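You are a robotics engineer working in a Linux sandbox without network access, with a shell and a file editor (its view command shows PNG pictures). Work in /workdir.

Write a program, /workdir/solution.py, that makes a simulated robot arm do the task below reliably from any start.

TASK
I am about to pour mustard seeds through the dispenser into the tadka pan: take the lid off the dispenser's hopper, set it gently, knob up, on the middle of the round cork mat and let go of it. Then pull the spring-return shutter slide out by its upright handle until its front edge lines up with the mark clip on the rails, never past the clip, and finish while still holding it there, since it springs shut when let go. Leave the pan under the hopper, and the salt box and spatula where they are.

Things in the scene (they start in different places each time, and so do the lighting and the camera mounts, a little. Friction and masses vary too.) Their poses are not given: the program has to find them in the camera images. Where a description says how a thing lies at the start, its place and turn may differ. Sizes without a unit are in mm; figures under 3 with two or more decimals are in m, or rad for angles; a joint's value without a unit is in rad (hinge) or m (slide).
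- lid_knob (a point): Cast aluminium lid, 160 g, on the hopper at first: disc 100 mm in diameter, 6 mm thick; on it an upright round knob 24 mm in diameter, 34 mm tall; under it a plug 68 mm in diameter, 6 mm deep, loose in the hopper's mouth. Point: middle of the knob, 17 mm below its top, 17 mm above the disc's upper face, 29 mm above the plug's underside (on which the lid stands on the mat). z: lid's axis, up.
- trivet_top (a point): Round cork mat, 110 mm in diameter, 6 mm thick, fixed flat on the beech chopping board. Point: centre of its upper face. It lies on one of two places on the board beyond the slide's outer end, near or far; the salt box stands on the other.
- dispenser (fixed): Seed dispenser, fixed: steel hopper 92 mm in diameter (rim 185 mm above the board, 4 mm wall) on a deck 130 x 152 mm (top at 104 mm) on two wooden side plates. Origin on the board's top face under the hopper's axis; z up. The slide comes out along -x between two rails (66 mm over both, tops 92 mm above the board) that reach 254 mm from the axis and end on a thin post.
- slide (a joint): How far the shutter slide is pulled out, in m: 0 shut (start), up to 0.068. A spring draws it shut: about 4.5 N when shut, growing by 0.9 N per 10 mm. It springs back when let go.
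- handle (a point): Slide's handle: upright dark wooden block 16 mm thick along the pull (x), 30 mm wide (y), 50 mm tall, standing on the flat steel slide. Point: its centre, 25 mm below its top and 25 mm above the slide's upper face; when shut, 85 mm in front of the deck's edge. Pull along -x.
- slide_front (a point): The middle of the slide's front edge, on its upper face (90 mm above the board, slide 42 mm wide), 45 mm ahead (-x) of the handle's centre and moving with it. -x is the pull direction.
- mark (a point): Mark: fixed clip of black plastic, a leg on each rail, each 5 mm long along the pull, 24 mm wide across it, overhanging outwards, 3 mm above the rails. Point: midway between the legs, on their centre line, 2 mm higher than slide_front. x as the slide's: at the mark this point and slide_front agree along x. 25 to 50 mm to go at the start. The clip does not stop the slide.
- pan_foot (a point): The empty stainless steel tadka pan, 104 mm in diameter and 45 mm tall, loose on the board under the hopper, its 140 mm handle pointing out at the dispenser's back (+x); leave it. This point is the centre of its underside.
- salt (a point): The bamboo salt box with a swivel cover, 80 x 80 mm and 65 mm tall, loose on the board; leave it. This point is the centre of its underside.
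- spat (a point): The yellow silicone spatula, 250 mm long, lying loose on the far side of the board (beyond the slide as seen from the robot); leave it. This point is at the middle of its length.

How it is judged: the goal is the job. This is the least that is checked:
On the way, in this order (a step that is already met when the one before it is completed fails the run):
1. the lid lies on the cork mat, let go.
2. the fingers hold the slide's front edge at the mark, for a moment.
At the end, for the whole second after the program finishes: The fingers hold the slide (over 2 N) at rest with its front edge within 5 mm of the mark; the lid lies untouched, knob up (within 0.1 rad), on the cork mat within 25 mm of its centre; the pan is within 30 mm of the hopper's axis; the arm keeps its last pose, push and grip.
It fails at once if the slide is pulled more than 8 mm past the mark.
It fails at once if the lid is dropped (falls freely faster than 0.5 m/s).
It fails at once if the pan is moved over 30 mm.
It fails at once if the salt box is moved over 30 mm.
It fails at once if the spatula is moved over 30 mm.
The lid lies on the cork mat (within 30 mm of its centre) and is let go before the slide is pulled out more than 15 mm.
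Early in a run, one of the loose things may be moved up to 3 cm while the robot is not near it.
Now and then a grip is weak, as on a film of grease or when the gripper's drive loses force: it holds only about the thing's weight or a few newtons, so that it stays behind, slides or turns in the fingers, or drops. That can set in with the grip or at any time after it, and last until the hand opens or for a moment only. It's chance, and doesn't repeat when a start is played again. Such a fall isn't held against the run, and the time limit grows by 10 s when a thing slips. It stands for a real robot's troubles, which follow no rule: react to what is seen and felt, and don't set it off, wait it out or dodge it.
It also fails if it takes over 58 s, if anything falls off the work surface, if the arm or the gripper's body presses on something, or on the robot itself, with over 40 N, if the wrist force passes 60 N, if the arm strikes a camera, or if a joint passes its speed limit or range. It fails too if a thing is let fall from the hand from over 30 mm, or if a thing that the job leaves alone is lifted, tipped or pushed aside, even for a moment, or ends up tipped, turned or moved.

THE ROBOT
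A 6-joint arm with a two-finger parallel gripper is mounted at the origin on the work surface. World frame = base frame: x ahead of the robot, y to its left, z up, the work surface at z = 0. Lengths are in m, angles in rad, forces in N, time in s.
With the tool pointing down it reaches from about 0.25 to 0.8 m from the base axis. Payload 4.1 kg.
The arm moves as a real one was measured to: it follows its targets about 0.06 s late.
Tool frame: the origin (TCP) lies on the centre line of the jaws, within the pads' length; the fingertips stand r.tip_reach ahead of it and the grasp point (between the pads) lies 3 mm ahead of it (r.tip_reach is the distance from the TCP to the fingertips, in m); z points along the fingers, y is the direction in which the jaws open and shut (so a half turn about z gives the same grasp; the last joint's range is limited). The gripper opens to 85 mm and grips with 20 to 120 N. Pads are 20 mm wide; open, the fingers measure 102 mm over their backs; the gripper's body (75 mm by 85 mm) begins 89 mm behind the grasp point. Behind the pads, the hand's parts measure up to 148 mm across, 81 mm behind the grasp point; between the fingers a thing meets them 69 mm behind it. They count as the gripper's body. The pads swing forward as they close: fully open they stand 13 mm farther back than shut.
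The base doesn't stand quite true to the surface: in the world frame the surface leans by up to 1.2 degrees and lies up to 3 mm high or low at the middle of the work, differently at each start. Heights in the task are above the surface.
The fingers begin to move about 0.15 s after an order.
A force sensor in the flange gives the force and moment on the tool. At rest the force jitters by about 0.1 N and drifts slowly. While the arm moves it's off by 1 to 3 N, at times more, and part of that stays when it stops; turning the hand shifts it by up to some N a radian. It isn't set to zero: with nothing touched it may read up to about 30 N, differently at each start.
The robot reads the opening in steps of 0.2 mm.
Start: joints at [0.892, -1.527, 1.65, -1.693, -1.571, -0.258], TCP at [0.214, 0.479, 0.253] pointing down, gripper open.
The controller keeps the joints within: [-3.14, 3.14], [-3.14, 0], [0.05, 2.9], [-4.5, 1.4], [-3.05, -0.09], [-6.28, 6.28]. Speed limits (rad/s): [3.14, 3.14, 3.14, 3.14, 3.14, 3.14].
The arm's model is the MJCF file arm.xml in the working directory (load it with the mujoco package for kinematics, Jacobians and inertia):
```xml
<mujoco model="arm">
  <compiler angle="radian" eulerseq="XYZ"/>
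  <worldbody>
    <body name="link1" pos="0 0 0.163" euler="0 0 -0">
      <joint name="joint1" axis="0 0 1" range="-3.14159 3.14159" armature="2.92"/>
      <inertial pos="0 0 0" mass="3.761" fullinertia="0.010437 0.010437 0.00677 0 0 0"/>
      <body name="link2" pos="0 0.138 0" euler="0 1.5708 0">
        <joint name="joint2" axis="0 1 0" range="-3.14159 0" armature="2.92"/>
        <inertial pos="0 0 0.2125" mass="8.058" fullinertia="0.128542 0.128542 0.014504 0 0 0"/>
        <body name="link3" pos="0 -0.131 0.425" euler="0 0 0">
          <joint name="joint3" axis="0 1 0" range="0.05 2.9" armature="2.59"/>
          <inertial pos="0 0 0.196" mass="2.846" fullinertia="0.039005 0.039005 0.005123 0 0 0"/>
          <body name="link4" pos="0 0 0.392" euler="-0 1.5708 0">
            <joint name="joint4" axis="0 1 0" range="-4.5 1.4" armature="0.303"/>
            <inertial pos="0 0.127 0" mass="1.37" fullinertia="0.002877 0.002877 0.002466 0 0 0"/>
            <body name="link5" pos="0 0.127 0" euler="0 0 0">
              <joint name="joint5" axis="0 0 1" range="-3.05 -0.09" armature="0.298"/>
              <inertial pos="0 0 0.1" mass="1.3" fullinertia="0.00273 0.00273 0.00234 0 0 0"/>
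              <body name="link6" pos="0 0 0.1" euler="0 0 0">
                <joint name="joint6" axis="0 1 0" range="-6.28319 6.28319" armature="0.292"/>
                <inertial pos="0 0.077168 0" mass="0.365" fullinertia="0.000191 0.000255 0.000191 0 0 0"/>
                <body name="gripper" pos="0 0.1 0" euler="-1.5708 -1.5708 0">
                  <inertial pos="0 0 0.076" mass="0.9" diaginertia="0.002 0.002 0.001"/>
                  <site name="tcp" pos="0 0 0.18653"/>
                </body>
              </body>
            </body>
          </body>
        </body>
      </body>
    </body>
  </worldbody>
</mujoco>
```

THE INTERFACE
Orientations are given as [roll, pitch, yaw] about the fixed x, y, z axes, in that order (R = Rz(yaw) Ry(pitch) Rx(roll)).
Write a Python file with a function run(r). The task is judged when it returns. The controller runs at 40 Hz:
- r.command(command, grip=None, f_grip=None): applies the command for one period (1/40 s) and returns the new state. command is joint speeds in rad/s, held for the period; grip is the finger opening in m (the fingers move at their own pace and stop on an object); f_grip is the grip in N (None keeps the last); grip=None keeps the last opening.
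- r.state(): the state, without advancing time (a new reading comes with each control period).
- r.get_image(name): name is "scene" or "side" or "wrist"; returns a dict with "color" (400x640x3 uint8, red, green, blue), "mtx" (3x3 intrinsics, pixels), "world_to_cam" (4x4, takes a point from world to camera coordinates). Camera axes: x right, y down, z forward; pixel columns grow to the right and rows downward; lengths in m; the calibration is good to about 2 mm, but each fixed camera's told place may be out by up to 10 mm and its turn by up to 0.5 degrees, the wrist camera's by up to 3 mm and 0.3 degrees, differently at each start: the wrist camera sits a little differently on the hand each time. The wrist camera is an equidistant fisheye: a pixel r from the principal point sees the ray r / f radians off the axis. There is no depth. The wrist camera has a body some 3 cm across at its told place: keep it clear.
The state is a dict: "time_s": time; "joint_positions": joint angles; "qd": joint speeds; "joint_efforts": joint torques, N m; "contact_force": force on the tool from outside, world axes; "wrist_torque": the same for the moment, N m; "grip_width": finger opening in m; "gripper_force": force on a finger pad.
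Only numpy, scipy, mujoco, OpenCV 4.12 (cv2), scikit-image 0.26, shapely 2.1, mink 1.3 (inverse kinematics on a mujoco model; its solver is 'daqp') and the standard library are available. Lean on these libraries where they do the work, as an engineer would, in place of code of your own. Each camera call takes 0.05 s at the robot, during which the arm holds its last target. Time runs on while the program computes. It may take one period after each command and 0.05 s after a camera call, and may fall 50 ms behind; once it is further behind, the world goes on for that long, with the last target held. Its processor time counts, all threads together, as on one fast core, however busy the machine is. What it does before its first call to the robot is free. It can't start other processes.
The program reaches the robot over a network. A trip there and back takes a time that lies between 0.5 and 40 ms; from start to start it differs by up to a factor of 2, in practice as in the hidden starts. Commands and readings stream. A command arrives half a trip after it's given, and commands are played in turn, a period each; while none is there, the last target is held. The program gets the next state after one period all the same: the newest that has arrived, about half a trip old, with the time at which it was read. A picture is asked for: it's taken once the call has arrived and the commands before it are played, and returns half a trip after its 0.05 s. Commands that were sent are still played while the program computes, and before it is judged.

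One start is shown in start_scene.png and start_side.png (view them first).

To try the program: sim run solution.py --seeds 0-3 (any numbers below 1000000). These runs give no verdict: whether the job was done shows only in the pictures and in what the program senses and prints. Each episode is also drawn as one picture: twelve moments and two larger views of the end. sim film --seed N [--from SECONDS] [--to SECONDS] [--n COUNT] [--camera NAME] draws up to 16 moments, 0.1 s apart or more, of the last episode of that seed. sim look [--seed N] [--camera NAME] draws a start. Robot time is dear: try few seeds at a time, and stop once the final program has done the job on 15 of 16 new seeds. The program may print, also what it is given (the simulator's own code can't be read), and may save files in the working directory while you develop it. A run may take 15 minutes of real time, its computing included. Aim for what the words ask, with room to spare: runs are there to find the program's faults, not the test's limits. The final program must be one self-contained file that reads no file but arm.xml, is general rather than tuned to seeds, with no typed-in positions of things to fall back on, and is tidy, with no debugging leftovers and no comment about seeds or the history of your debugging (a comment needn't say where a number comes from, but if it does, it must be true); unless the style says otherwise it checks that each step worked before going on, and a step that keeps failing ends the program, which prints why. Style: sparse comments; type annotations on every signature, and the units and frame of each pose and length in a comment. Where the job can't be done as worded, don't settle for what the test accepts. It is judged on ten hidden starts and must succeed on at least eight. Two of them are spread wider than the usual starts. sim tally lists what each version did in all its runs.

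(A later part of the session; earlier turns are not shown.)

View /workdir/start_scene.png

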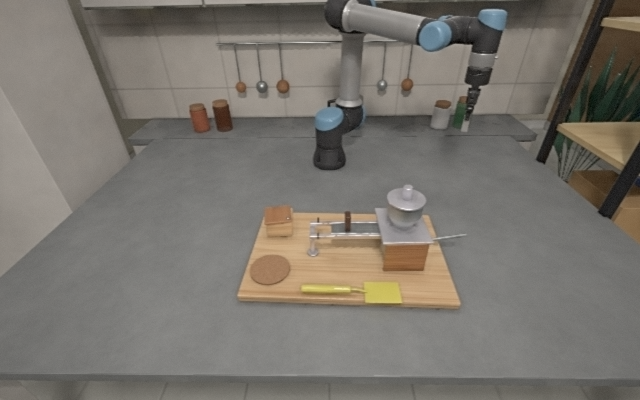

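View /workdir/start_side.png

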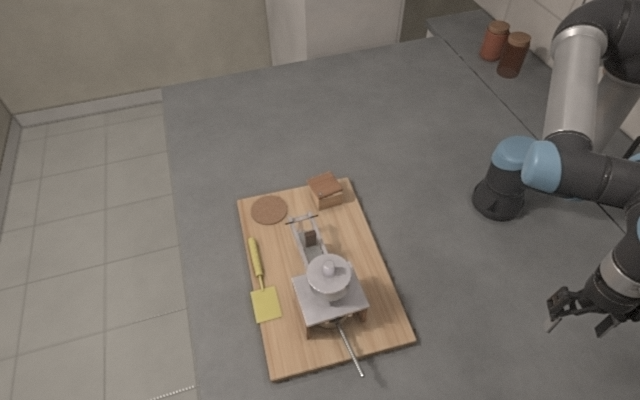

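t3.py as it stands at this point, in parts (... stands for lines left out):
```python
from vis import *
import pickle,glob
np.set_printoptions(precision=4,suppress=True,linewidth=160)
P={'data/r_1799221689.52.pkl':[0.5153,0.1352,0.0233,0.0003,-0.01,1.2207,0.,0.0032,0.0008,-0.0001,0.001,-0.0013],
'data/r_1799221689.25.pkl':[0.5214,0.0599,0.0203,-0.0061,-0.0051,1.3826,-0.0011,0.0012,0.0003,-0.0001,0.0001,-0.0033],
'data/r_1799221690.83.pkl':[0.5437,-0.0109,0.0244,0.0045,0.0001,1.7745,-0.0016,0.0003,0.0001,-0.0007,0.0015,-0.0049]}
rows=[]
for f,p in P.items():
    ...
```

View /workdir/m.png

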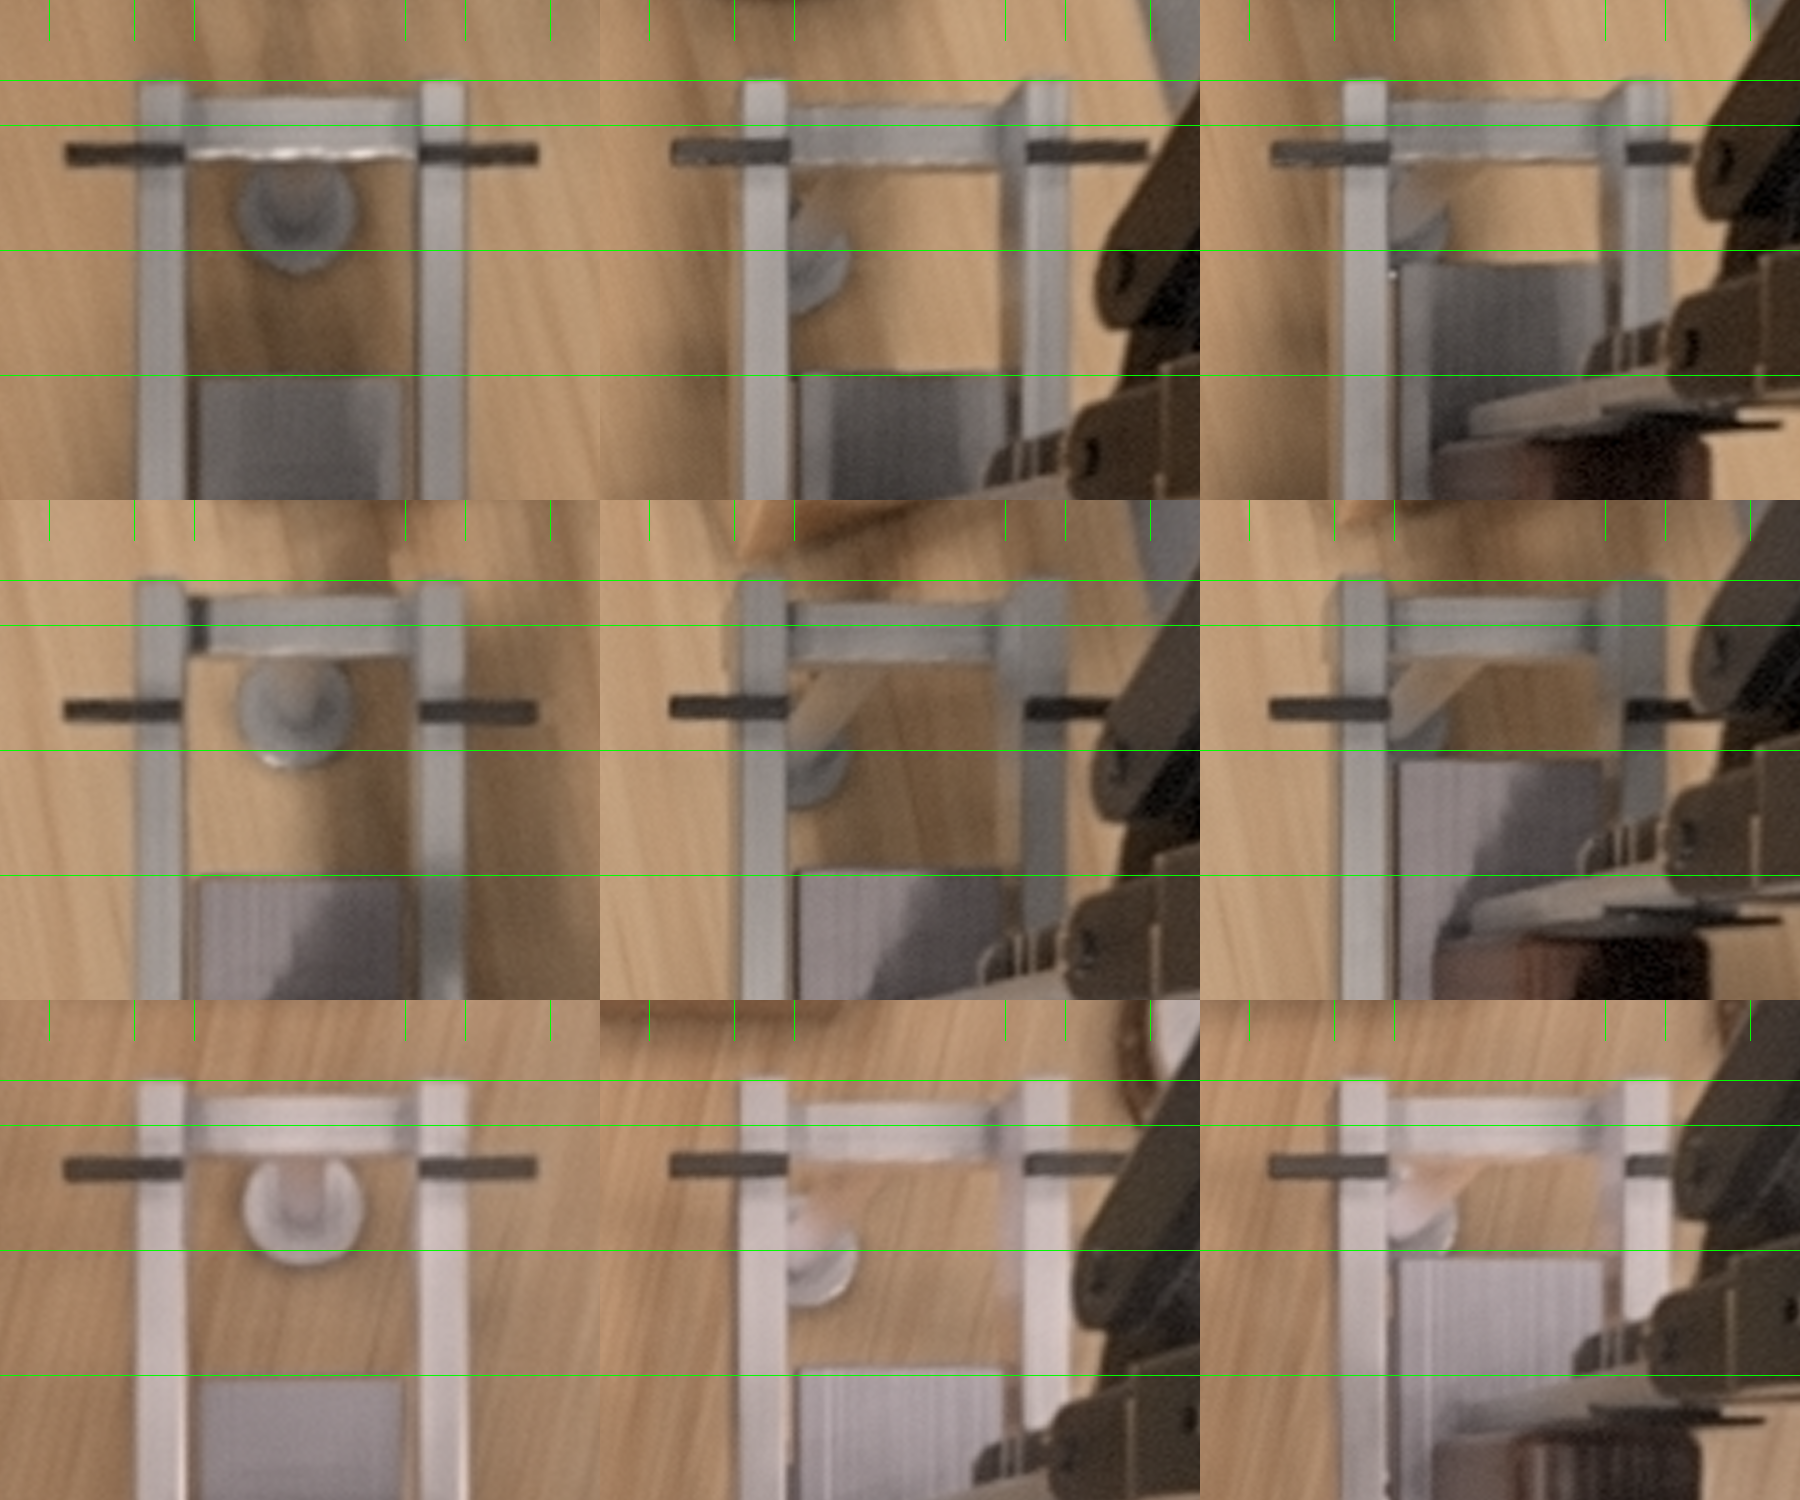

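```bash
cd /workdir; cat > solution.py <<'E'
"""Set the dispenser's lid on the cork mat, then pull the shutter slide to the mark and hold it.

Lengths are in m, angles in rad, forces in N and times in s. A pose is a 4x4 matrix, in the
world frame unless its comment names another.
"""
from __future__ import annotations

from dataclasses import dataclass, replace
from typing import Any, Callable

import cv2
import mink
import mujoco
import numpy as np
import shapely
from scipy.ndimage import gaussian_filter1d
from scipy.optimize import least_squares
from scipy.spatial.transform import Rotation

Array = np.ndarray

# Dispenser frame (m): origin on the board under the hopper's axis, z up, pull along -x.
DECK_X, DECK_Y, DECK_Z = 0.065, 0.076, 0.104
HOPPER_RADIUS, RIM_Z = 0.046, 0.185
RAIL_END, RAIL_Y, RAIL_Z = -0.254, 0.033, 0.092
CLIP_Y = 0.048  # outer end of a clip leg
FRONT_X, SLIDE_Z = -0.195, 0.090  # the slide's front edge when shut
WINDOW_END = -0.232  # farther out, the front edge has the rails' crossbar behind it
HANDLE_X, HANDLE_TOP, HANDLE_THICKNESS = -0.150, 0.140, 0.016
MAT_RADIUS, MAT_Z = 0.055, 0.006
# Lid frame (m): origin in the middle of the disc's upper face, z up along the knob.
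LID_RADIUS, DISC_THICKNESS, LID_FOOT = 0.050, 0.006, 0.012
KNOB_RADIUS, KNOB_HEIGHT = 0.012, 0.034
BOARD_GUESS = 0.02  # m, thickness of the board from which the fit starts

DT = 1 / 40
FULLY_OPEN, NARROW_OPEN = 0.085, 0.046  # m, jaw openings to look and to reach for a thing
GRIP_FORCE = 35.0
COLLISION_FORCE = 22.0
ATTEMPTS = 4
# Outer corners of the narrowly open hand and of its camera (m, tool frame).
HAND_CORNERS = np.array([(sx * x, sy * y, z) for sx in (-1, 0, 1) for sy in (-1, 1) for x, y, z in (
    (0.011, 0.032, 0.02), (0.018, 0.050, -0.035), (0.020, 0.070, -0.07), (0.038, 0.043, -0.086))]
    + [(0.085, 0.0, -0.15)])
# Top of the hand in the wrist picture: px outwards from a finger's inner face, and px row.
HAND_SKYLINE = ((-4, 0, 28, 88, 143, 213), (310, 218, 218, 277, 277, 385))
GREY, WARMTH, REDNESS, SATURATION = range(4)
EDGE_WEIGHTS = np.float32([0.7, 1.0, 1.5])  # of GREY, WARMTH and REDNESS


class StepFailed(Exception):
    """A step of the job did not work; the message says why."""


class Retry(StepFailed):
    """A step did not work, but the hand is empty and the step can be tried again."""


# ---------------------------------------------------------------- geometry

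def make_pose(position: Array, rpy: Array = (0.0, 0.0, 0.0)) -> Array:
    """Pose from a position (m) and roll, pitch, yaw (rad), in the frame that they are given in."""
    pose = np.eye(4)
    pose[:3, :3] = Rotation.from_euler("xyz", rpy).as_matrix()
    pose[:3, 3] = position
    return pose


def shifted(pose: Array, shift: Array) -> Array:
    """`pose` moved by `shift` (m, world axes)."""
    return make_pose(shift) @ pose


def transform(pose: Array, points: Array) -> Array:
    """Points (m) taken from the frame of `pose` to its parent frame."""
    return np.asarray(points) @ pose[:3, :3].T + pose[:3, 3]


def seen_from(frame: Array, pose: Array) -> Array:
    """The origin of `pose` (m) in the coordinates of `frame`."""
    return (np.linalg.inv(frame) @ pose)[:3, 3]


def unit(vectors: Array) -> Array:
    return vectors / np.linalg.norm(vectors, axis=-1, keepdims=True)


def grid(xs: Array, ys: Array, z: float) -> Array:
    """Points (m) of a level plane, rows along x and columns along y."""
    return np.stack(np.broadcast_arrays(xs[:, None], ys[None, :], z), axis=-1)


def hand_pose(frame: Array, point: Array, turn: float = 0.0) -> Array:
    """Pose of the hand pointing down `frame`, with its TCP at `point` (m, in that frame).

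    With no `turn` (rad) the jaws close along the frame's x and the camera is on its -y side.
    """
    return frame @ make_pose(point, (np.pi, 0, turn - np.pi / 2))


# Footprints and heights (m, dispenser frame) of what the hand and the lid must keep clear of.
DECK = shapely.box(-DECK_X, -DECK_Y, DECK_X, DECK_Y)
RAILS = shapely.box(RAIL_END, -CLIP_Y, -DECK_X, CLIP_Y)
HANDLE = shapely.box(HANDLE_X - 0.008, -0.015, HANDLE_X + 0.008, 0.015)
HOPPER = shapely.Point(0, 0).buffer(HOPPER_RADIUS)
OBSTACLES = ((DECK, DECK_Z), (RAILS, RAIL_Z + 0.003), (HANDLE, HANDLE_TOP), (HOPPER, RIM_Z))


def hand_clearance(dispenser: Array, hand: Array) -> float:
    """Least distance (m) between the dispenser and the hand, given the poses of both."""
    corners = transform(np.linalg.inv(dispenser) @ hand, HAND_CORNERS)
    return min(np.hypot(shapely.distance(footprint, shapely.points(corners[:, :2])),
                        np.maximum(corners[:, 2] - top, 0)).min() for footprint, top in OBSTACLES)


# ---------------------------------------------------------------- pictures

@dataclass(frozen=True)
class View:
    """One picture, as the channels GREY, WARMTH, REDNESS and SATURATION."""

    channels: Array
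    mtx: Array
    world_to_cam: Array
    opening: float | None  # m, of the jaws, for the wrist camera; None for a fixed camera

    @staticmethod
    def of(shot: dict[str, Array], opening: float | None = None) -> View:
        red, green, blue = cv2.split(shot["color"].astype(np.float32))
        channels = cv2.merge([0.3 * red + 0.59 * green + 0.11 * blue, red - blue,
                              red - green, (red - blue) / (red + 10)])
        return View(channels, shot["mtx"], shot["world_to_cam"], opening)

    @property
    def eye(self) -> Array:
        """The camera's place (m, world frame)."""
        return np.linalg.inv(self.world_to_cam)[:3, 3]

    def remounted(self, mount: Array) -> View:
        """The view with its camera corrected by `mount`: xyz (m) and rpy (rad), camera frame."""
        return replace(self, world_to_cam=make_pose(mount[:3], mount[3:]) @ self.world_to_cam)

    def project(self, points: Array) -> Array:
        """Pixels of points (m, world frame)."""
        cam = transform(self.world_to_cam, points)
        if self.opening is None:
            scale = 1 / cam[..., 2:]
        else:
            off_axis = np.hypot(cam[..., :1], cam[..., 1:2]) + 1e-12
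            scale = np.arctan2(off_axis, cam[..., 2:]) / off_axis
        return cam[..., :2] * scale * self.mtx[0, 0] + self.mtx[:2, 2]

    def free(self, pixels: Array) -> Array:
        """Which pixels lie in the picture and are not covered by the hand."""
        columns, rows = pixels[..., 0], pixels[..., 1]
        height, width = self.channels.shape[:2]
        inside = (columns >= 0) & (columns < width - 1) & (rows >= 0) & (rows < height - 1)
        if self.opening is None:
            return inside
        finger_px = 800 * self.opening - 7
        return inside & (rows < np.interp(np.abs(columns - self.mtx[0, 2]) - finger_px, *HAND_SKYLINE))

    def at(self, pixels: Array) -> Array:
        return cv2.remap(self.channels, pixels.astype(np.float32), None, cv2.INTER_LINEAR,
                         borderMode=cv2.BORDER_REPLICATE)

    def sample(self, points: Array) -> tuple[Array, Array]:
        """Channels at a grid of points (m, world frame), and where they are valid."""
        pixels = self.project(points)
        return self.at(pixels), self.free(pixels)


# ---------------------------------------------------------------- fitting outlines to edges

@dataclass(frozen=True)
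class Outline:
    """Points (m, the part's frame) on the upper edges of a part, with their outward normals."""

    points: Array
    normals: Array
    thickness: Array  # m, height of the side face under each point
    warmer_outside: Array  # 1 for steel against wood, -1 for the reverse, 0 for any contrast


def circle_outline(radius: float, z: float, thickness: float, count: int) -> Outline:
    """The upper edge of a disc; sizes in m, about the z axis of the part's frame."""
    angles = np.linspace(0, 2 * np.pi, count, endpoint=False)
    normals = np.stack([np.cos(angles), np.sin(angles), np.zeros(count)], axis=1)
    return Outline(radius * normals + (0, 0, z), normals, np.full(count, thickness), np.zeros(count))


def dispenser_outline() -> Outline:
    """The dispenser with its slide shut (m, dispenser frame)."""
    ahead, behind = HANDLE_X - HANDLE_THICKNESS / 2, HANDLE_X + HANDLE_THICKNESS / 2
    left_half = [  # from xy, to xy, z, outward normal, thickness, warmer_outside
        ((FRONT_X, 0.002), (FRONT_X, 0.017), SLIDE_Z, (-1, 0), 0.002, 1),
        ((RAIL_END, 0.025), (RAIL_END, 0.031), RAIL_Z, (-1, 0), 0.006, 1),
        ((RAIL_END + 0.005, RAIL_Y), (-0.08, RAIL_Y), RAIL_Z, (0, 1), 0.006, 1),
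        ((-0.06, DECK_Y), (0.06, DECK_Y), DECK_Z, (0, 1), 0.004, 1),
        ((-DECK_X, 0.04), (-DECK_X, 0.072), DECK_Z, (-1, 0), 0.004, 1),
        ((DECK_X, 0.03), (DECK_X, 0.072), DECK_Z, (1, 0), 0.004, 1),
        ((ahead, 0.002), (ahead, 0.012), HANDLE_TOP, (-1, 0), 0.05, -1),
        ((behind, 0.002), (behind, 0.012), HANDLE_TOP, (1, 0), 0.05, -1),
    ]
    rows = []
    for start, end, z, (nx, ny), thickness, warmer in left_half:
        count = 1 + int(np.hypot(*np.subtract(start, end)) / (0.0025 if nx else 0.007))
        rows += [(x, side * y, z, nx, side * ny, 0, thickness, warmer)
                 for x, y in np.linspace(start, end, count) for side in (-1, 1)]
    table = np.array(rows)
    return Outline(table[:, :3], table[:, 3:6], table[:, 6], table[:, 7])


DISPENSER = dispenser_outline()
LID_RIM = circle_outline(LID_RADIUS, 0.0, DISC_THICKNESS, 72)
KNOB_RIM = circle_outline(KNOB_RADIUS, KNOB_HEIGHT, 0.0, 24)


@dataclass(frozen=True)
class Matches:
    """Outline points (m, the part's frame) and the edges (px) found for them in one view."""

    points: Array
    pixels: Array
    normals: Array
    tried: int

    def errors(self, view: View, pose: Array) -> Array:
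        """Distances (px) from the edges with the part at `pose`."""
        return np.sum((view.project(transform(pose, self.points)) - self.pixels) * self.normals, 1)


def match_edges(view: View, outline: Outline, pose: Array, reach: float) -> Matches:
    """Search up to `reach` px across each point of an outline that lies at `pose`."""
    points = transform(pose, outline.points)
    normals = outline.normals @ pose[:3, :3].T
    pixels = view.project(points)
    along = unit(view.project(points + 0.001 * np.cross(pose[:3, 2], normals)) - pixels)
    across = along[:, ::-1] * (-1, 1)
    outwards = view.project(points + 0.001 * normals) - pixels
    across *= np.sign(np.sum(across * outwards, axis=1, keepdims=True))
    # A side face that is turned to the camera mirrors the board and blurs the edge above it.
    to_eye = view.eye - points
    side_px = (np.sum(to_eye * normals, axis=1) / np.sum(to_eye ** 2, axis=1)
               * outline.thickness * view.mtx[0, 0])
    usable = view.free(pixels + (0, reach)) & view.free(pixels) & (side_px < 0.7)

    offsets = np.arange(-reach - 3, reach + 3.1, 0.5)
    rays = pixels[:, None] + offsets[:, None] * across[:, None]
    profiles = np.mean([view.at(rays + step * along[:, None]) for step in (-1, 0, 1)], axis=0)
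    slopes = 2 * gaussian_filter1d(profiles, 1.6, axis=1, order=1)
    polarity = outline.warmer_outside[:, None]
    strength = np.where(polarity, polarity * slopes[..., WARMTH],
                        np.linalg.norm(slopes[..., :3] * EDGE_WEIGHTS, axis=2))
    nearness = (np.abs(offsets) <= reach) * np.exp(-0.5 * (offsets / reach) ** 2)
    best = np.argmax(strength * nearness, axis=1).clip(1, len(offsets) - 2)
    before, peak, after = (strength[np.arange(len(best)), best + k] for k in (-1, 0, 1))
    summit = np.clip((after - before) / np.maximum(2 * peak - before - after, 1e-6), -3, 3)
    found = pixels + (offsets[best] + 0.25 * summit)[:, None] * across
    keep = usable & (peak > np.where(polarity[:, 0], 4.0, 2.5))
    return Matches(outline.points[keep], found[keep], across[keep], int(usable.sum()))


def fit_outlines(views: list[View], outlines: list[Outline],
                 unpack: Callable[[Array], tuple[Array, list[View]]],
                 spread: Array, reaches: tuple[float, ...]) -> tuple[Array, Array]:
    """Fit parameters of prior 0 +- `spread`; `unpack` turns them into a pose and corrected views.

    Returns the parameters and, for each outline, the share of its points that lie on an edge.
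    """
    def errors(params: Array) -> list[Array]:
        pose, corrected = unpack(params)
        return [np.concatenate([m.errors(view, pose) for m, view in zip(row, corrected)])
                for row in matches]

    def residuals(params: Array) -> Array:
        misses = np.concatenate(errors(params))
        return np.r_[misses / np.sqrt(1 + np.abs(4 * misses / reach) ** 1.5), params / spread]

    fitted = np.zeros(len(spread))
    for reach in reaches:
        pose, corrected = unpack(fitted)
        matches = [[match_edges(view, outline, pose, reach) for view in corrected] for outline in outlines]
        fitted = least_squares(residuals, fitted, x_scale=spread, max_nfev=8).x
    support = [np.sum(np.abs(misses) < 1) / max(sum(m.tried for m in row), 20)
               for misses, row in zip(errors(fitted), matches)]
    return fitted, np.array(support)


def fit_dispenser(views: list[View], guess: Array) -> tuple[Array, Array]:
    """The dispenser's pose and the wrist camera's mount (see View.remounted), from raw views."""
    def unpack(params: Array) -> tuple[Array, list[View]]:
        return guess @ make_pose(params[:3], params[3:6]), [v.remounted(params[6:]) for v in views]

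    spread = np.array([0.02] * 3 + [0.005, 0.005, 0.1] + [0.001] * 3 + [0.0015] * 3)
    params, (support,) = fit_outlines(views, [DISPENSER], unpack, spread, (8, 4, 2.5, 2))
    if support < 0.45:
        raise Retry(f"only {support:.0%} of the dispenser's outline fits the pictures")
    return unpack(params)[0], params[6:]


def fit_lid(views: list[View], guess: Array, spread: Array,
            reaches: tuple[float, ...]) -> tuple[Array, Array]:
    """The lid's pose near `guess`, and the support of its rim and of its knob.

    `spread` is the uncertainty of xyz (m), roll and pitch (rad) in the frame of `guess`.
    """
    def unpack(params: Array) -> tuple[Array, list[View]]:
        return guess @ make_pose(params[:3], (*params[3:], 0)), views

    params, support = fit_outlines(views, [LID_RIM, KNOB_RIM], unpack, np.array(spread), reaches)
    return unpack(params)[0], support


# ---------------------------------------------------------------- finding things

def find_board(views: list[View]) -> Array:
    """Centre (m, world xy) of the largest wood-coloured patch on the work surface."""
    points = grid(np.arange(0.15, 1.0, 0.005), np.arange(-0.7, 0.7, 0.005), BOARD_GUESS)
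    wood = np.zeros(points.shape[:2], np.uint8)
    for view in views:
        channels, valid = view.sample(points)
        wood |= valid & (channels[..., SATURATION] > 0.28) & (channels[..., WARMTH] > 30)
    count, labels, stats, _ = cv2.connectedComponentsWithStats(
        cv2.morphologyEx(wood, cv2.MORPH_OPEN, np.ones((3, 3))))
    if count < 2 or stats[1:, cv2.CC_STAT_AREA].max() < 2000:
        raise Retry("the fixed cameras do not show the chopping board")
    patch = points[labels == 1 + np.argmax(stats[1:, cv2.CC_STAT_AREA])][:, :2]
    return np.array(cv2.minAreaRect(patch.astype(np.float32))[0])


def find_dispenser(view: View, centre: Array) -> Array:
    """Rough pose of the dispenser, by its steel against the wood around `centre` (m, world xy)."""
    cell, pivot = 0.003, -0.14  # m; the template turns about x = pivot, dispenser frame
    points = grid(centre[0] + np.arange(-0.2, 0.2, cell), centre[1] + np.arange(-0.3, 0.3, cell),
                  BOARD_GUESS + RAIL_Z)
    channels, valid = view.sample(points)
    steel = (np.clip((0.25 - channels[..., SATURATION]) / 0.1, -1, 1) * valid).astype(np.float32)
    span = np.arange(-44, 45) * cell
    best, found = 0.4, None
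    for yaw in np.radians(np.arange(0, 360, 3)):
        x = pivot + np.cos(yaw) * span[:, None] + np.sin(yaw) * span
        y = np.abs(-np.sin(yaw) * span[:, None] + np.cos(yaw) * span)
        along_rails = (x > RAIL_END) & (x < -DECK_X) & (y < 0.06)
        window = (x > RAIL_END + 0.012) & (x < FRONT_X) & (y < 0.021)
        deck = (x >= -DECK_X) & (x < -0.04) & (y < DECK_Y)
        template = along_rails * np.sign(RAIL_Y - y) - 2.0 * window + deck
        scores = cv2.filter2D(steel, -1, template / np.abs(template).sum(), borderType=cv2.BORDER_CONSTANT)
        if scores.max() > best:
            best = scores.max()
            x0, y0, _ = points[np.unravel_index(scores.argmax(), scores.shape)]
            found = make_pose((x0, y0, BOARD_GUESS), (0, 0, yaw)) @ make_pose((-pivot, 0, 0))
    if found is None:
        raise Retry("the dispenser is not to be seen on the board")
    return found


def circle_votes(view: View, points: Array, radius: float) -> tuple[Array, Array]:
    """For a circle (m) around each point of a grid (m, world frame): the share of it that runs
    along edges, and the saturation inside it."""
    channels, valid = view.sample(points)
    smooth = cv2.GaussianBlur(channels[..., :3] * EDGE_WEIGHTS, (0, 0), 0.8)
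    d_row, d_col = np.gradient(smooth, axis=(0, 1))
    weight = valid.astype(np.float32) / (np.sum(d_row ** 2 + d_col ** 2, axis=2) + 2)
    cos2 = np.sum(d_row ** 2 - d_col ** 2, axis=2) * weight
    sin2 = np.sum(2 * d_row * d_col, axis=2) * weight
    cells = radius / np.linalg.norm(points[0, 1] - points[0, 0])
    angles = np.linspace(0, np.pi, 20, endpoint=False, dtype=np.float32)
    votes = np.zeros_like(cos2)
    for angle in angles:
        aligned = np.maximum(cos2 * np.cos(2 * angle) + sin2 * np.sin(2 * angle), 0)
        aligned = np.square(np.square(aligned))
        for step in (-cells, cells):
            shift = np.float32([[1, 0, step * np.sin(angle)], [0, 1, step * np.cos(angle)]])
            votes += cv2.warpAffine(aligned, shift, aligned.shape[::-1])
    return votes / (2 * len(angles)), cv2.blur(channels[..., SATURATION], (int(1.3 * cells),) * 2)


def find_mat(views: list[View], dispenser: Array) -> Array:
    """Pose of the mat's upper face, with the dispenser's axes."""
    local = grid(np.arange(-0.52, -0.15, 0.002), np.arange(-0.36, 0.36, 0.002), MAT_Z)
    scores = np.zeros(local.shape[:2])
    for view in views:
        votes, saturation = circle_votes(view, transform(dispenser, local), MAT_RADIUS)
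        scores += votes * (saturation > 0.2) / len(views)
    if scores.max() < 0.2:
        raise Retry("the cork mat is not to be seen")
    return dispenser @ make_pose(local[np.unravel_index(scores.argmax(), scores.shape)])


def find_lid(views: list[View], dispenser: Array, centre: Array, span: float, heights: Array) -> Array:
    """Pose of the lid, knob up, within `span` (m) of `centre` and near one of `heights` (m,
    dispenser frame)."""
    offsets = np.arange(-span - 0.06, span + 0.06, 0.0025)
    candidates = []
    for height in heights:
        local = grid(centre[0] + offsets, centre[1] + offsets, height)
        scores = np.zeros(local.shape[:2])
        for view in views:
            votes, saturation = circle_votes(view, transform(dispenser, local), LID_RADIUS)
            scores += votes * (saturation < 0.22)
        if height < RIM_Z:  # the empty hopper's rim is a grey circle too
            scores[np.hypot(local[..., 0], local[..., 1]) < HOPPER_RADIUS] = 0
        candidates.append((scores.max(), local[np.unravel_index(scores.argmax(), scores.shape)]))
    fits = [fit_lid(views, dispenser @ make_pose(point), (0.01, 0.01, 0.02, 0.1, 0.1), (7, 5, 3, 2))
            for _, point in sorted(candidates, key=lambda candidate: -candidate[0])[:3]]
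    pose, (rim, knob) = max(fits, key=lambda fit: fit[1] @ (3, 1))
    if rim < 0.4 or knob < 0.2 or pose[2, 2] < np.cos(0.6):
        raise Retry("the lid is not to be seen lying knob up")
    return pose


def measure_sag(view: View, lid: Array) -> float | None:
    """How far (m) the held lid hangs below the pose `lid`; None if the picture does not tell."""
    fits = [fit_lid([view], lid @ make_pose((0, 0, -sag)), (0.001, 0.001, 0.01, 0.005, 0.005), (4, 2))
            for sag in np.arange(0, 0.03, 0.007)]
    pose, (rim, _) = max(fits, key=lambda fit: fit[1] @ (3, 1))
    return -seen_from(lid, pose)[2] if rim > 0.5 else None


def find_mark(view: View, dispenser: Array, side: int) -> float:
    """Centre line (m, x in the dispenser frame) of the clip's leg on the `side` (+-1) of y."""
    cell, half = 0.00025, 18
    xs = np.arange(FRONT_X - 0.059, FRONT_X - 0.012, cell)
    channels, _ = view.sample(transform(dispenser, grid(xs, side * np.arange(0.026, 0.045, 0.001), RAIL_Z)))
    light = gaussian_filter1d(np.mean(channels[..., GREY] + 0.4 * channels[..., WARMTH], axis=1), 2)
    depth = 1 - light[half:-half] / np.minimum(light[:-2 * half], light[2 * half:])
    if depth.max() < 0.2:
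        raise Retry("the mark clip is not to be seen")
    around = slice(depth.argmax(), depth.argmax() + 2 * half + 1)
    level = light[around] / np.linspace(*light[around][[0, -1]], 2 * half + 1)
    return np.average(xs[around], weights=np.clip(0.85 - level, 0, 0.7 * (0.85 - level.min())))


def find_front(view: View, dispenser: Array, expected: float) -> float | None:
    """The slide's front edge near `expected` (m, x in the dispenser frame); None if not seen."""
    cell = 0.0002
    xs = expected + np.arange(-0.007, 0.007, cell)
    # The rails' post shows behind the half of the edge that is nearer to the camera.
    channels, _ = view.sample(transform(dispenser, grid(xs, np.arange(0.0, 0.015, 0.001), SLIDE_Z)))
    slope = -gaussian_filter1d(np.mean(channels[..., WARMTH], axis=1), 4, order=1) * 0.001 / cell
    return xs[slope.argmax()] if slope.max() > 3 else None


# ---------------------------------------------------------------- the arm

class Arm:
    """Straight-line moves, the gripper and the sensors. Poses are those of the TCP."""

    def __init__(self, robot: Any) -> None:
        self.model = mink.Configuration(mujoco.MjModel.from_xml_path("arm.xml"))
        self.task = mink.FrameTask("tcp", "site", position_cost=1.0, orientation_cost=0.5)
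        self.robot = robot
        self.state = robot.state()
        self.model.update(np.array(self.state["joint_positions"]))
        self.forces = [np.array(self.state["contact_force"])]

    @property
    def pose(self) -> Array:
        """The pose last commanded."""
        return self.model.get_transform_frame_to_world("tcp", "site").as_matrix()

    @property
    def opening(self) -> float:
        """The jaws' opening (m)."""
        return self.state["grip_width"]

    def force(self, periods: int = 2) -> Array:
        """Mean of the latest force readings (N, world axes, not zeroed)."""
        return np.mean(self.forces[-periods:], axis=0)

    def encloses(self, size: float) -> bool:
        """Whether the jaws stand at the `size` (m) of a thing, less what the pads yield."""
        return size - 0.006 < self.opening < size + 0.003

    def grips(self, size: float) -> bool:
        """Whether the jaws press firmly on a thing of that `size` (m)."""
        return self.encloses(size) and self.state["gripper_force"] > 0.6 * GRIP_FORCE

    def tick(self, speeds: Array = (0.0,) * 6, grip: float | None = None) -> None:
        """One control period at joint `speeds` (rad/s), with a new jaw opening (m) if given."""
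        self.state = self.robot.command(np.array(speeds), grip=grip, f_grip=GRIP_FORCE)
        self.forces.append(np.array(self.state["contact_force"]))

    def wait(self, seconds: float) -> None:
        for _ in range(round(seconds / DT)):
            self.tick()

    def step_to(self, pose: Array) -> None:
        before = self.model.q
        self.task.set_target(mink.SE3.from_matrix(pose))
        for _ in range(2):
            self.model.integrate_inplace(mink.solve_ik(self.model, [self.task], 1.0, "daqp", 1e-6), 1.0)
        speeds = (self.model.q - before) / DT
        speeds /= max(1.0, np.abs(speeds).max() / 2.4)
        self.model.update(before + speeds * DT)
        self.tick(speeds)

    def move(self, goal: Array, speed: float = 0.25, stop: Callable[[], bool] | None = None) -> bool:
        """Go straight to `goal` at a mean `speed` (m/s); False if `stop` ended the move early."""
        start, zero = self.pose, self.force(4)
        shift = goal[:3, 3] - start[:3, 3]
        turn = Rotation.from_matrix(goal[:3, :3] @ start[:3, :3].T).as_rotvec()
        length = np.linalg.norm(shift)
        duration = max(length / speed, np.linalg.norm(turn) / 0.9, np.sqrt(length / 0.25), 0.2)
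        trail = [start]
        for phase in np.linspace(0, 1, int(duration / DT) + 2)[1:]:
            share = phase ** 3 * (10 - 15 * phase + 6 * phase ** 2)
            trail.append(shifted(start, share * shift))
            trail[-1][:3, :3] = Rotation.from_rotvec(share * turn).as_matrix() @ start[:3, :3]
            self.step_to(trail[-1])
            if np.linalg.norm(self.force() - zero) > COLLISION_FORCE:
                for pose in trail[-2:-12:-1]:
                    self.step_to(pose)
                raise StepFailed(f"the hand ran into something at {trail[-1][:3, 3].round(3)}")
            if stop and stop():
                return False
        if np.linalg.norm(self.pose[:3, 3] - goal[:3, 3]) > 0.003:
            raise StepFailed(f"the arm cannot reach {goal[:3, 3].round(3)}")
        return True

    def lower_to_touch(self, depth: float, stop: Callable[[], bool]) -> bool:
        """Creep down by up to `depth` (m); True once something carries the hand's load."""
        self.wait(0.2)
        start, zero = self.pose, self.force(4)[2]
        for sunk in np.arange(0, depth, 0.006 * DT):
            self.step_to(shifted(start, (0, 0, -sunk)))
            if self.force()[2] - zero > 2.5:
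                self.wait(0.15)
                if self.force(3)[2] - zero > 4.0:
                    return True
            if stop():
                break
        return False

    def set_jaws(self, opening: float, speed: float = 0.08) -> None:
        """Move the fingers towards `opening` (m) at `speed` (m/s) and wait until they stand."""
        for width in np.linspace(self.opening, opening, int(abs(self.opening - opening) / speed / DT) + 2):
            self.tick(grip=width)
        self.wait(0.1)
        for _ in range(15):
            before = self.opening
            self.wait(0.1)
            if abs(self.opening - before) < 0.0003:
                break

    def look(self) -> View:
        """A wrist picture, taken once the arm has settled."""
        self.wait(0.2)
        return View.of(self.robot.get_image("wrist"), self.opening)


# ---------------------------------------------------------------- the job

class Job:
    """The steps of the task and what has been found so far."""

    def __init__(self, robot: Any) -> None:
        self.robot = robot
        self.arm = Arm(robot)
        self.eye = transform(np.linalg.inv(self.arm.pose), self.arm.look().eye)  # m, tool frame
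        self.knob_grip = robot.tip_reach + 0.005  # m, height of the TCP in the lid frame
        self.mount = np.zeros(6)  # see View.remounted
        self.survey_views: list[View] = []
        self.board = self.dispenser = self.mat = np.eye(4)  # poses, set by survey()
        self.lid: Array | None = None  # pose, while it is known
        self.lid_hint = np.zeros(2)  # m, dispenser frame: where to look for the lid

    def look(self) -> View:
        return self.arm.look().remounted(self.mount)

    def look_from(self, frame: Array, eye: Array, turn: float = 0.0) -> View:
        """A raw view with the camera at `eye` (m, in `frame`) and the hand turned by `turn` (rad)."""
        self.arm.move(hand_pose(frame, eye, turn) @ make_pose(-self.eye))
        return self.arm.look()

    def look_down_on(self, point: Array) -> list[View]:
        """A stereo pair of raw views of `point` (m, xy in the dispenser frame), from above the lid."""
        return [self.look_from(self.dispenser, (point[0] + aside, point[1] - 0.01, 0.425))
                for aside in (-0.06, 0.06)]

    def corrected(self, views: list[View]) -> list[View]:
        return [view.remounted(self.mount) for view in views]

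    def survey(self) -> None:
        """Find the dispenser and the mat, and the camera's true mount from views with the hand turned."""
        centre = find_board([View.of(self.robot.get_image(name)) for name in ("scene", "side")])
        self.board = make_pose((*centre, BOARD_GUESS), (0, 0, np.pi / 2))
        views = [self.look_from(self.board, (0, 0, 0.5))]
        self.dispenser = find_dispenser(views[0], centre)
        views.append(self.look_from(self.dispenser, (-0.28, 0, 0.44), turn=-1.3))
        views.append(self.look_from(self.dispenser, (-0.17, 0, 0.425), turn=-0.6))
        views += self.look_down_on((0, 0))
        self.dispenser, self.mount = fit_dispenser(views, self.dispenser)
        self.survey_views = views
        self.mat = find_mat(self.corrected(views[:3]), self.dispenser)
        self.lid = find_lid(self.corrected(views[3:]), self.dispenser, (0, 0), 0.04,
                            RIM_Z + DISC_THICKNESS + np.array([0, 0.006]))

    def rise(self) -> None:
        """Take the empty hand straight up above everything and open it."""
        height = seen_from(self.dispenser, self.arm.pose)[2]
        self.arm.move(shifted(self.arm.pose, (0, 0, max(0.26 - height, 0))))
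        self.arm.tick(grip=FULLY_OPEN)

    def search_lid(self) -> Array:
        """The lid's pose, wherever it has come to rest near the hint."""
        self.rise()
        heights = np.arange(-0.015, 0.21, 0.016)
        views = self.corrected(self.look_down_on(self.lid_hint))
        try:
            return find_lid(views, self.dispenser, self.lid_hint, 0.09, heights)
        except Retry:
            overview = self.look_from(self.board, (0, 0, 0.5))
            aside = self.look_from(self.board, (-0.12, -0.05, 0.5))
            rough = find_lid(self.corrected([overview, aside]), self.dispenser,
                             seen_from(self.dispenser, self.board), 0.32, heights[::2])
            self.lid_hint = seen_from(self.dispenser, rough)[:2]
            views = self.corrected(self.look_down_on(self.lid_hint))
            return find_lid(views, self.dispenser, self.lid_hint, 0.03, heights)

    def free_turn(self, lid: Array) -> float:
        """The least turn (rad) of the hand that keeps it off the dispenser with the lid at `lid`."""
        turns = sorted(np.radians(np.arange(-150, 151, 30)), key=abs)
        gaps = [min(hand_clearance(self.dispenser, hand_pose(lid, (0, 0, self.knob_grip), turn)), 0.02)
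                for turn in turns]
        if max(gaps) < 0.003:
            raise StepFailed("the lid lies too close to the dispenser for the hand to reach its knob")
        return turns[int(np.argmax(gaps))]

    def let_go(self) -> None:
        """Open the jaws and draw the fingers back past the knob or the handle."""
        self.arm.set_jaws(NARROW_OPEN, speed=0.05)
        self.arm.move(self.arm.pose @ make_pose((0, 0, -0.045)), 0.1)

    def knob_lost(self) -> bool:
        return self.arm.opening < KNOB_RADIUS

    def carry(self, goal: Array, speed: float) -> None:
        """Move the held lid to the pose `goal` of the hand, noting where it falls if it does."""
        lost_at = []

        def watch() -> bool:
            if self.knob_lost() and not lost_at:
                lost_at.append(seen_from(self.dispenser, self.arm.pose)[:2])
            return False

        self.arm.move(goal, speed, watch)
        if lost_at:
            self.lid_hint = lost_at[0]
            raise Retry("the lid slipped out of the fingers")

    def held_sag(self) -> float | None:
        """How far (m) the lid has slid down in the fingers; None if the picture does not tell."""
        return measure_sag(self.look(), self.arm.pose @ make_pose((0, 0, self.knob_grip), (np.pi, 0, 0)))

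    def set_down(self, hand: Array, sag: float | None) -> None:
        """Lower the lid until it stands, then let go. At the pose `hand` it would stand, had it
        not slid by `sag` (m)."""
        start = 0.007 + (KNOB_HEIGHT - 0.005 if sag is None else max(sag, 0))
        self.carry(shifted(hand, (0, 0, start)), 0.04)
        self.lid_hint = seen_from(self.dispenser, hand)[:2]
        if not self.arm.lower_to_touch(start + 0.015, self.knob_lost) and not self.knob_lost():
            raise StepFailed("the lid touches nothing where it should stand")
        self.let_go()

    def pick_lid(self, lid: Array) -> None:
        """Grip the knob of the lid at the pose `lid` and lift it just clear."""
        grasp = hand_pose(lid, (0, 0, self.knob_grip), self.free_turn(lid))
        above = grasp @ make_pose((0, 0, -0.045))
        self.lid_hint = seen_from(self.dispenser, lid)[:2]
        self.arm.tick(grip=NARROW_OPEN)
        if self.arm.pose[2, 3] > above[2, 3] + 0.02:
            self.arm.move(shifted(above, (0, 0, self.arm.pose[2, 3] - above[2, 3])))
        self.arm.move(above)
        seen, (rim, _) = fit_lid([self.look()], lid, (0.003, 0.003, 0.001, 0.005, 0.005), (5, 3, 2))
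        if rim < 0.35 or np.linalg.norm(seen_from(lid, seen)) > 0.005:
            raise Retry("the lid is no longer where it was seen")
        self.arm.move(grasp, 0.06)
        self.arm.set_jaws(0.01)
        if not self.arm.grips(2 * KNOB_RADIUS):
            self.let_go()
            raise Retry("the fingers got no firm grip on the knob")
        self.carry(shifted(grasp, (0, 0, 0.04)), 0.05)
        sag = self.held_sag()
        if not self.arm.grips(2 * KNOB_RADIUS) or (sag is not None and sag > 0.005):
            self.set_down(grasp, sag)
            raise Retry("the lid slid in the fingers")

    def route_to_mat(self) -> list[Array]:
        """Waypoints (m, dispenser frame) of the lid's underside, over bare board where possible."""
        here = seen_from(self.dispenser, self.arm.pose) - (0, 0, self.knob_grip + LID_FOOT)
        mat = seen_from(self.dispenser, self.mat)
        over_mat = np.array([*mat[:2], 0.125])  # clears the rails and the salt box
        if np.hypot(*(here - mat)[:2]) < 0.06:
            return []
        if here[2] > RIM_Z:
            side = mat[1] if abs(mat[1]) > 0.06 else seen_from(self.dispenser, self.board)[1]
            return [np.array([-0.13, np.copysign(0.105, side), here[2]]), over_mat]
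        path = shapely.LineString([here[:2], mat[:2]])
        if min(path.distance(part) for part in (DECK, HANDLE)) < LID_RADIUS + 0.01:
            over_mat[2] = RIM_Z + 0.035
        route = [here]
        for part, top in OBSTACLES:  # come out from under the dispenser before rising
            link = shapely.shortest_line(part, shapely.Point(route[-1][:2]))
            if here[2] < top and 0 < link.length < LID_RADIUS + 0.008:
                outwards = unit(np.diff(link.coords, axis=0)[0]) * (LID_RADIUS + 0.008 - link.length)
                route.append(route[-1] + (*outwards, 0))
        return route[1:] + [np.array([*route[-1][:2], max(over_mat[2], here[2])]), over_mat]

    def place_lid(self) -> None:
        """Carry the held lid to the mat and stand it there."""
        resting = self.mat @ make_pose((0, 0, LID_FOOT))
        turn = self.free_turn(resting)
        route = self.route_to_mat()
        for index, point in enumerate(route):
            goal = hand_pose(self.dispenser, point + (0, 0, self.knob_grip + LID_FOOT), turn)
            if index < len(route) - 1:
                goal[:3, :3] = self.arm.pose[:3, :3]
            self.carry(goal, 0.2)
        hand = hand_pose(resting, (0, 0, self.knob_grip), turn)
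        self.carry(shifted(hand, (0, 0, 0.04)), 0.15)
        self.set_down(hand, self.held_sag())

    def on_mat(self, lid: Array) -> bool:
        """Whether the lid at the pose `lid` stands level on the middle of the mat."""
        x, y, z = seen_from(self.mat, lid)
        return np.hypot(x, y) < 0.01 and abs(z - LID_FOOT) < 0.015 and lid[:3, 2] @ self.mat[:3, 2] > 0.98

    def move_lid(self) -> None:
        lid = self.search_lid() if self.lid is None else self.lid
        self.lid = None
        if self.on_mat(lid):
            return
        self.pick_lid(lid)
        self.place_lid()
        self.arm.tick(grip=FULLY_OPEN)
        self.arm.move(shifted(self.arm.pose, (0, 0, 0.1)))
        lid, (rim, knob) = fit_lid([self.look()], self.mat @ make_pose((0, 0, LID_FOOT)),
                                   (0.01, 0.01, 0.005, 0.02, 0.02), (10, 5, 2.5, 2))
        if rim < 0.5 or knob < 0.2 or not self.on_mat(lid):
            raise Retry("the lid does not stand on the middle of the mat")

    def handle_pose(self, pulled: float, height: float = 0.0) -> Array:
        """Pose of the hand on the handle, `pulled` (m) out and `height` (m) above the grip."""
        return hand_pose(self.dispenser, (HANDLE_X - pulled, 0, SLIDE_Z + 0.013 + self.robot.tip_reach + height))

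    def grip_handle(self) -> float:
        """Take the handle between the jaws, along the pull; returns the way (m) to the mark."""
        self.arm.tick(grip=FULLY_OPEN)
        height = seen_from(self.dispenser, self.arm.pose)[2]
        self.arm.move(shifted(self.arm.pose, (0, 0, max(0.18 - height, 0))))
        view = self.look_from(self.dispenser, (-0.18, 0, 0.35))
        self.dispenser, self.mount = fit_dispenser(self.survey_views + [view], self.dispenser)
        legs = [find_mark(view.remounted(self.mount), self.dispenser, side) for side in (-1, 1)]
        if abs(legs[0] - legs[1]) > 0.002:
            raise Retry("the clip's two legs are not seen in line")
        self.arm.tick(grip=NARROW_OPEN)
        # A little towards the pull, so that closing never presses the slide against its stop.
        self.arm.move(self.handle_pose(0.002, 0.055))
        self.arm.move(self.handle_pose(0.002), 0.06)
        self.arm.set_jaws(0.005, speed=0.05)
        return FRONT_X - np.mean(legs)

    def pull_to_mark(self, travel: float) -> None:
        """Pull the gripped handle by about `travel` (m), steering by the gap seen at the mark."""
        def weak() -> bool:
            return not self.arm.grips(HANDLE_THICKNESS)

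        pulled = min(travel - 0.008, 0.025)
        lead = None  # m, how far the front edge is ahead of the TCP
        for _ in range(5):
            if weak() or not self.arm.move(self.handle_pose(pulled), 0.02, weak):
                raise Retry("the grip on the handle gave way")
            view = self.look()
            hand_x = transform(np.linalg.inv(self.dispenser), view.eye)[0]
            front = FRONT_X - pulled if lead is None else hand_x - lead
            if front > WINDOW_END:
                front = find_front(view, self.dispenser, front)
                if front is None:
                    raise Retry("the slide's front edge is not where the hand should have pulled it")
                lead = hand_x - front
            mark = find_mark(view, self.dispenser, -1)
            if abs(FRONT_X - mark - travel) > 0.003:
                raise Retry("the pictures disagree about the mark's place")
            gap = front - mark
            if abs(gap - 0.0003) < 0.0006:
                self.arm.wait(0.2)
                if weak():
                    raise Retry("the grip on the handle gave way")
                print(f"Holding the slide {1000 * (FRONT_X - front):.1f} mm out, "
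                      f"{1000 * gap:.1f} mm short of the mark's centre line.")
                return
            pulled += gap - 0.0003
            if pulled > travel + 0.005:
                raise Retry("the slide does not follow the hand")
        raise Retry("the slide's front edge does not settle at the mark")

    def pull_slide(self) -> None:
        travel = self.grip_handle()
        try:
            self.pull_to_mark(travel)
        except Retry:
            self.arm.move(self.handle_pose(0.002), 0.04)
            self.let_go()
            raise


def persist(step: Callable[[], None]) -> None:
    """Do a step, trying it again after faults that leave the hand empty."""
    for attempt in range(1, ATTEMPTS + 1):
        try:
            return step()
        except Retry as fault:
            print(f"{step.__name__}, try {attempt}: {fault}.")
    raise StepFailed(f"{step.__name__} failed {ATTEMPTS} times")


def run(r: Any) -> None:
    job = Job(r)
    try:
        for step in (job.survey, job.move_lid, job.pull_slide):
            persist(step)
    except StepFailed as fault:
        print(f"Stopped: {fault}.")
E
cat > t4.py <<'E'
from solution import *
import solution as S
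import pickle,glob,time,sys
np.set_printoptions(precision=4,suppress=True,linewidth=160)
m=mujoco.MjModel.from_xml_path('arm.xml'); cfg=mink.Configuration(m)
def tcp(s): cfg.update(s['joint_positions']); return cfg.get_transform_frame_to_world("tcp", "site").as_matrix()
for f in ['data/r_1799221689.52.pkl','data/r_1799221689.25.pkl','data/r_1799221690.83.pkl']:
    o=pickle.load(open(f,'rb')); V=[View.of(i,i['state']['grip_width'] if i['name']=='wrist' else None) for i in o['ims']]
    t=time.process_time()
    c=find_board(V[:2]); D=find_dispenser(V[2],c); D,mt=fit_dispenser(V[2:7],D); W=[v.remounted(mt) for v in V]
    M=find_mat(W[2:5],D); L=find_lid(W[5:7],D,(0,0),0.04,RIM_Z+.006+np.array([0,.006])); print(f,seen_from(D,M),seen_from(D,L),L[:3,2],time.process_time()-t)
    t=time.process_time()
    print(' wide',seen_from(D,find_lid(W[5:7],D,(0,0),0.09,np.arange(-0.015, 0.21, 0.016))),time.process_time()-t)
    for k in (7,8,9,10):
        t=time.process_time(); lid=tcp(o['ims'][k]['state'])@make_pose((0,0,0.027),(np.pi,0,0))
        print(' sag',measure_sag(W[k],lid),time.process_time()-t,[ (round(-seen_from(lid,p)[2]*1000,1),s.round(2).tolist()) for p,s in [fit_lid([W[k]], lid @ make_pose((0, 0, -sag)), (0.001, 0.001, 0.01, 0.005, 0.005), (4, 2)) for sag in np.arange(0, 0.03, 0.007)]])
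    p,s=fit_lid([W[11]],M@make_pose((0,0,.012)),(0.01, 0.01, 0.005, 0.02, 0.02), (10, 5, 2.5, 2)); print(' placed',seen_from(M,p),s)
    p=find_lid(W[11:13],D,seen_from(D,M),0.09,np.arange(-0.015, 0.21, 0.016)); print(' found',seen_from(M,p),p[:3,2])
    print(' mark',[find_mark(W[12],D,s) for s in (-1,1)],[find_mark(W[k],D,-1) for k in (13,14,15)])
    print(' front',[find_front(W[k],D,FRONT_X-x) for k,x in ((12,0),(13,.002),(14,.012),(15,.024))],[transform(np.linalg.inv(D),W[k].eye)[0] for k in (13,14,15)])
E
python t4.py
```

```text
data/r_1799221689.52.pkl [-0.382 -0.004  0.006] [-0.0005  0.0009  0.1901] [-0.035  -0.0097  0.9993] 0.364051711
 wide [-0.0005  0.0008  0.1901] 0.18537777300000013
 sag 0.0014062899331231948 0.04379123399999996 [(np.float64(1.3), [0.87, 0.15]), (np.float64(1.4), [0.94, 0.15]), (np.float64(2.8), [0.88, 0.0]), (np.float64(5.5), [0.8, 0.1]), (np.float64(28.5), [0.11, 0.15])]
 sag 0.00107415376633474 0.04251853199999989 [(np.float64(1.1), [0.97, 0.15]), (np.float64(1.1), [0.88, 0.1]), (np.float64(3.8), [0.57, 0.0]), (np.float64(7.1), [0.49, 0.0]), (np.float64(25.4), [0.26, 0.1])]
 sag 0.0002577539965357145 0.04231149299999992 [(np.float64(0.3), [0.97, 0.15]), (np.float64(0.7), [0.91, 0.0]), (np.float64(1.3), [0.91, 0.0]), (np.float64(5.2), [0.74, 0.1]), (np.float64(26.6), [0.18, 0.25])]
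 sag 0.0014129271314167052 0.040038550000000006 [(np.float64(1.4), [1.0, 0.15]), (np.float64(1.5), [1.0, 0.15]), (np.float64(1.5), [1.0, 0.15]), (np.float64(4.9), [0.85, 0.0]), (np.float64(22.1), [0.16, 0.05])]
 placed [-0.0002 -0.0003  0.0061] [1.     0.5417]
 found [-0.0003 -0.0009  0.0087] [ 0.019  -0.0133  0.9997]
 mark [np.float64(-0.2388725876002159), np.float64(-0.23890748170105452)] [np.float64(-0.2391612949498045), np.float64(-0.23905323249739066), np.float64(-0.23896479449223745)]
 front [np.float64(-0.195), np.float64(-0.19600000000000004), np.float64(-0.20580000000000004), np.float64(-0.21760000000000002)] [np.float64(-0.15285163535948354), np.float64(-0.16279975618448198), np.float64(-0.1747352685519797)]
data/r_1799221689.25.pkl [-0.318 -0.182  0.006] [-0.0006  0.0015  0.1901] [-0.0501 -0.0028  0.9987] 0.365880411
 wide [-0.0007  0.0015  0.1902] 0.18250728000000027
 sag 0.002011205245843084 0.04015569099999983 [(np.float64(1.7), [0.91, 0.1]), (np.float64(2.0), [0.88, 0.2]), (np.float64(2.4), [0.85, 0.1]), (np.float64(9.9), [0.68, 0.0]), (np.float64(30.2), [0.2, 0.15])]
 sag 0.0018566256801568481 0.04085481099999999 [(np.float64(1.9), [0.94, 0.1]), (np.float64(2.2), [0.88, 0.2]), (np.float64(2.4), [0.85, 0.15]), (np.float64(17.1), [0.26, 0.1]), (np.float64(28.9), [0.28, 0.2])]
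 sag 0.0007362169273280594 0.04076431100000022 [(np.float64(0.7), [1.0, 0.15]), (np.float64(1.1), [1.0, 0.15]), (np.float64(1.1), [1.0, 0.15]), (np.float64(2.6), [0.85, 0.0]), (np.float64(28.6), [0.16, 0.2])]
 sag 0.001189988056389979 0.04149426200000006 [(np.float64(1.2), [0.97, 0.15]), (np.float64(2.1), [0.97, 0.05]), (np.float64(2.4), [1.0, 0.05]), (np.float64(2.9), [1.0, 0.05]), (np.float64(28.9), [0.19, 0.15])]
 placed [0.0014 0.0019 0.0096] [1.    0.625]
 found [0.0014 0.0018 0.0096] [ 0.0118 -0.0108  0.9999]
 mark [np.float64(-0.22774625470234722), np.float64(-0.22751250264596917)] [np.float64(-0.2282897202581445), np.float64(-0.2282296549887777), np.float64(-0.228048106150798)]
 front [np.float64(-0.195), np.float64(-0.19680000000000003), np.float64(-0.20680000000000004), np.float64(-0.21860000000000002)] [np.float64(-0.15349705959725482), np.float64(-0.16343654309990915), np.float64(-0.1753512411552747)]
data/r_1799221690.83.pkl [-0.302  0.148  0.006] [0.0001 0.     0.1882] [ 0.0553 -0.005   0.9985] 0.36437147999999997
 wide [-0.     -0.      0.1891] 0.17680341599999982
 sag 0.004234902030069099 0.043069602999999734 [(np.float64(4.2), [0.74, 0.3]), (np.float64(4.3), [0.74, 0.3]), (np.float64(4.2), [0.75, 0.35]), (np.float64(17.6), [0.35, 0.0]), (np.float64(23.0), [0.26, 0.2])]
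 sag 0.009286745192671558 0.04164516200000001 [(np.float64(9.3), [0.86, 0.35]), (np.float64(9.4), [0.83, 0.35]), (np.float64(9.5), [0.86, 0.35]), (np.float64(10.7), [0.66, 0.0]), (np.float64(24.2), [0.5, 0.15])]
 sag 0.009062740996944124 0.041189821000000126 [(np.float64(8.9), [0.97, 0.3]), (np.float64(9.0), [0.97, 0.35]), (np.float64(9.1), [0.94, 0.35]), (np.float64(9.1), [0.97, 0.35]), (np.float64(18.7), [0.45, 0.0])]
 sag 0.008863353092931459 0.040558690999999314 [(np.float64(8.8), [0.92, 0.25]), (np.float64(9.0), [0.97, 0.2]), (np.float64(8.9), [0.97, 0.25]), (np.float64(9.1), [0.97, 0.15]), (np.float64(24.5), [0.29, 0.2])]
 placed [-0.0047 -0.0032  0.0093] [1.     0.0833]
 found [-0.0045 -0.0034  0.0105] [0.0216 0.0508 0.9985]
 mark [np.float64(-0.23582567250924583), np.float64(-0.23602483167168173)] [np.float64(-0.2364406993143628), np.float64(-0.2363431967982073), np.float64(-0.2361988140363894)]
 front [np.float64(-0.19480000000000003), np.float64(-0.19720000000000001), np.float64(-0.20720000000000002), np.float64(-0.219)] [np.float64(-0.15350392361788848), np.float64(-0.1634534174963889), np.float64(-0.1753750018914422)]
```

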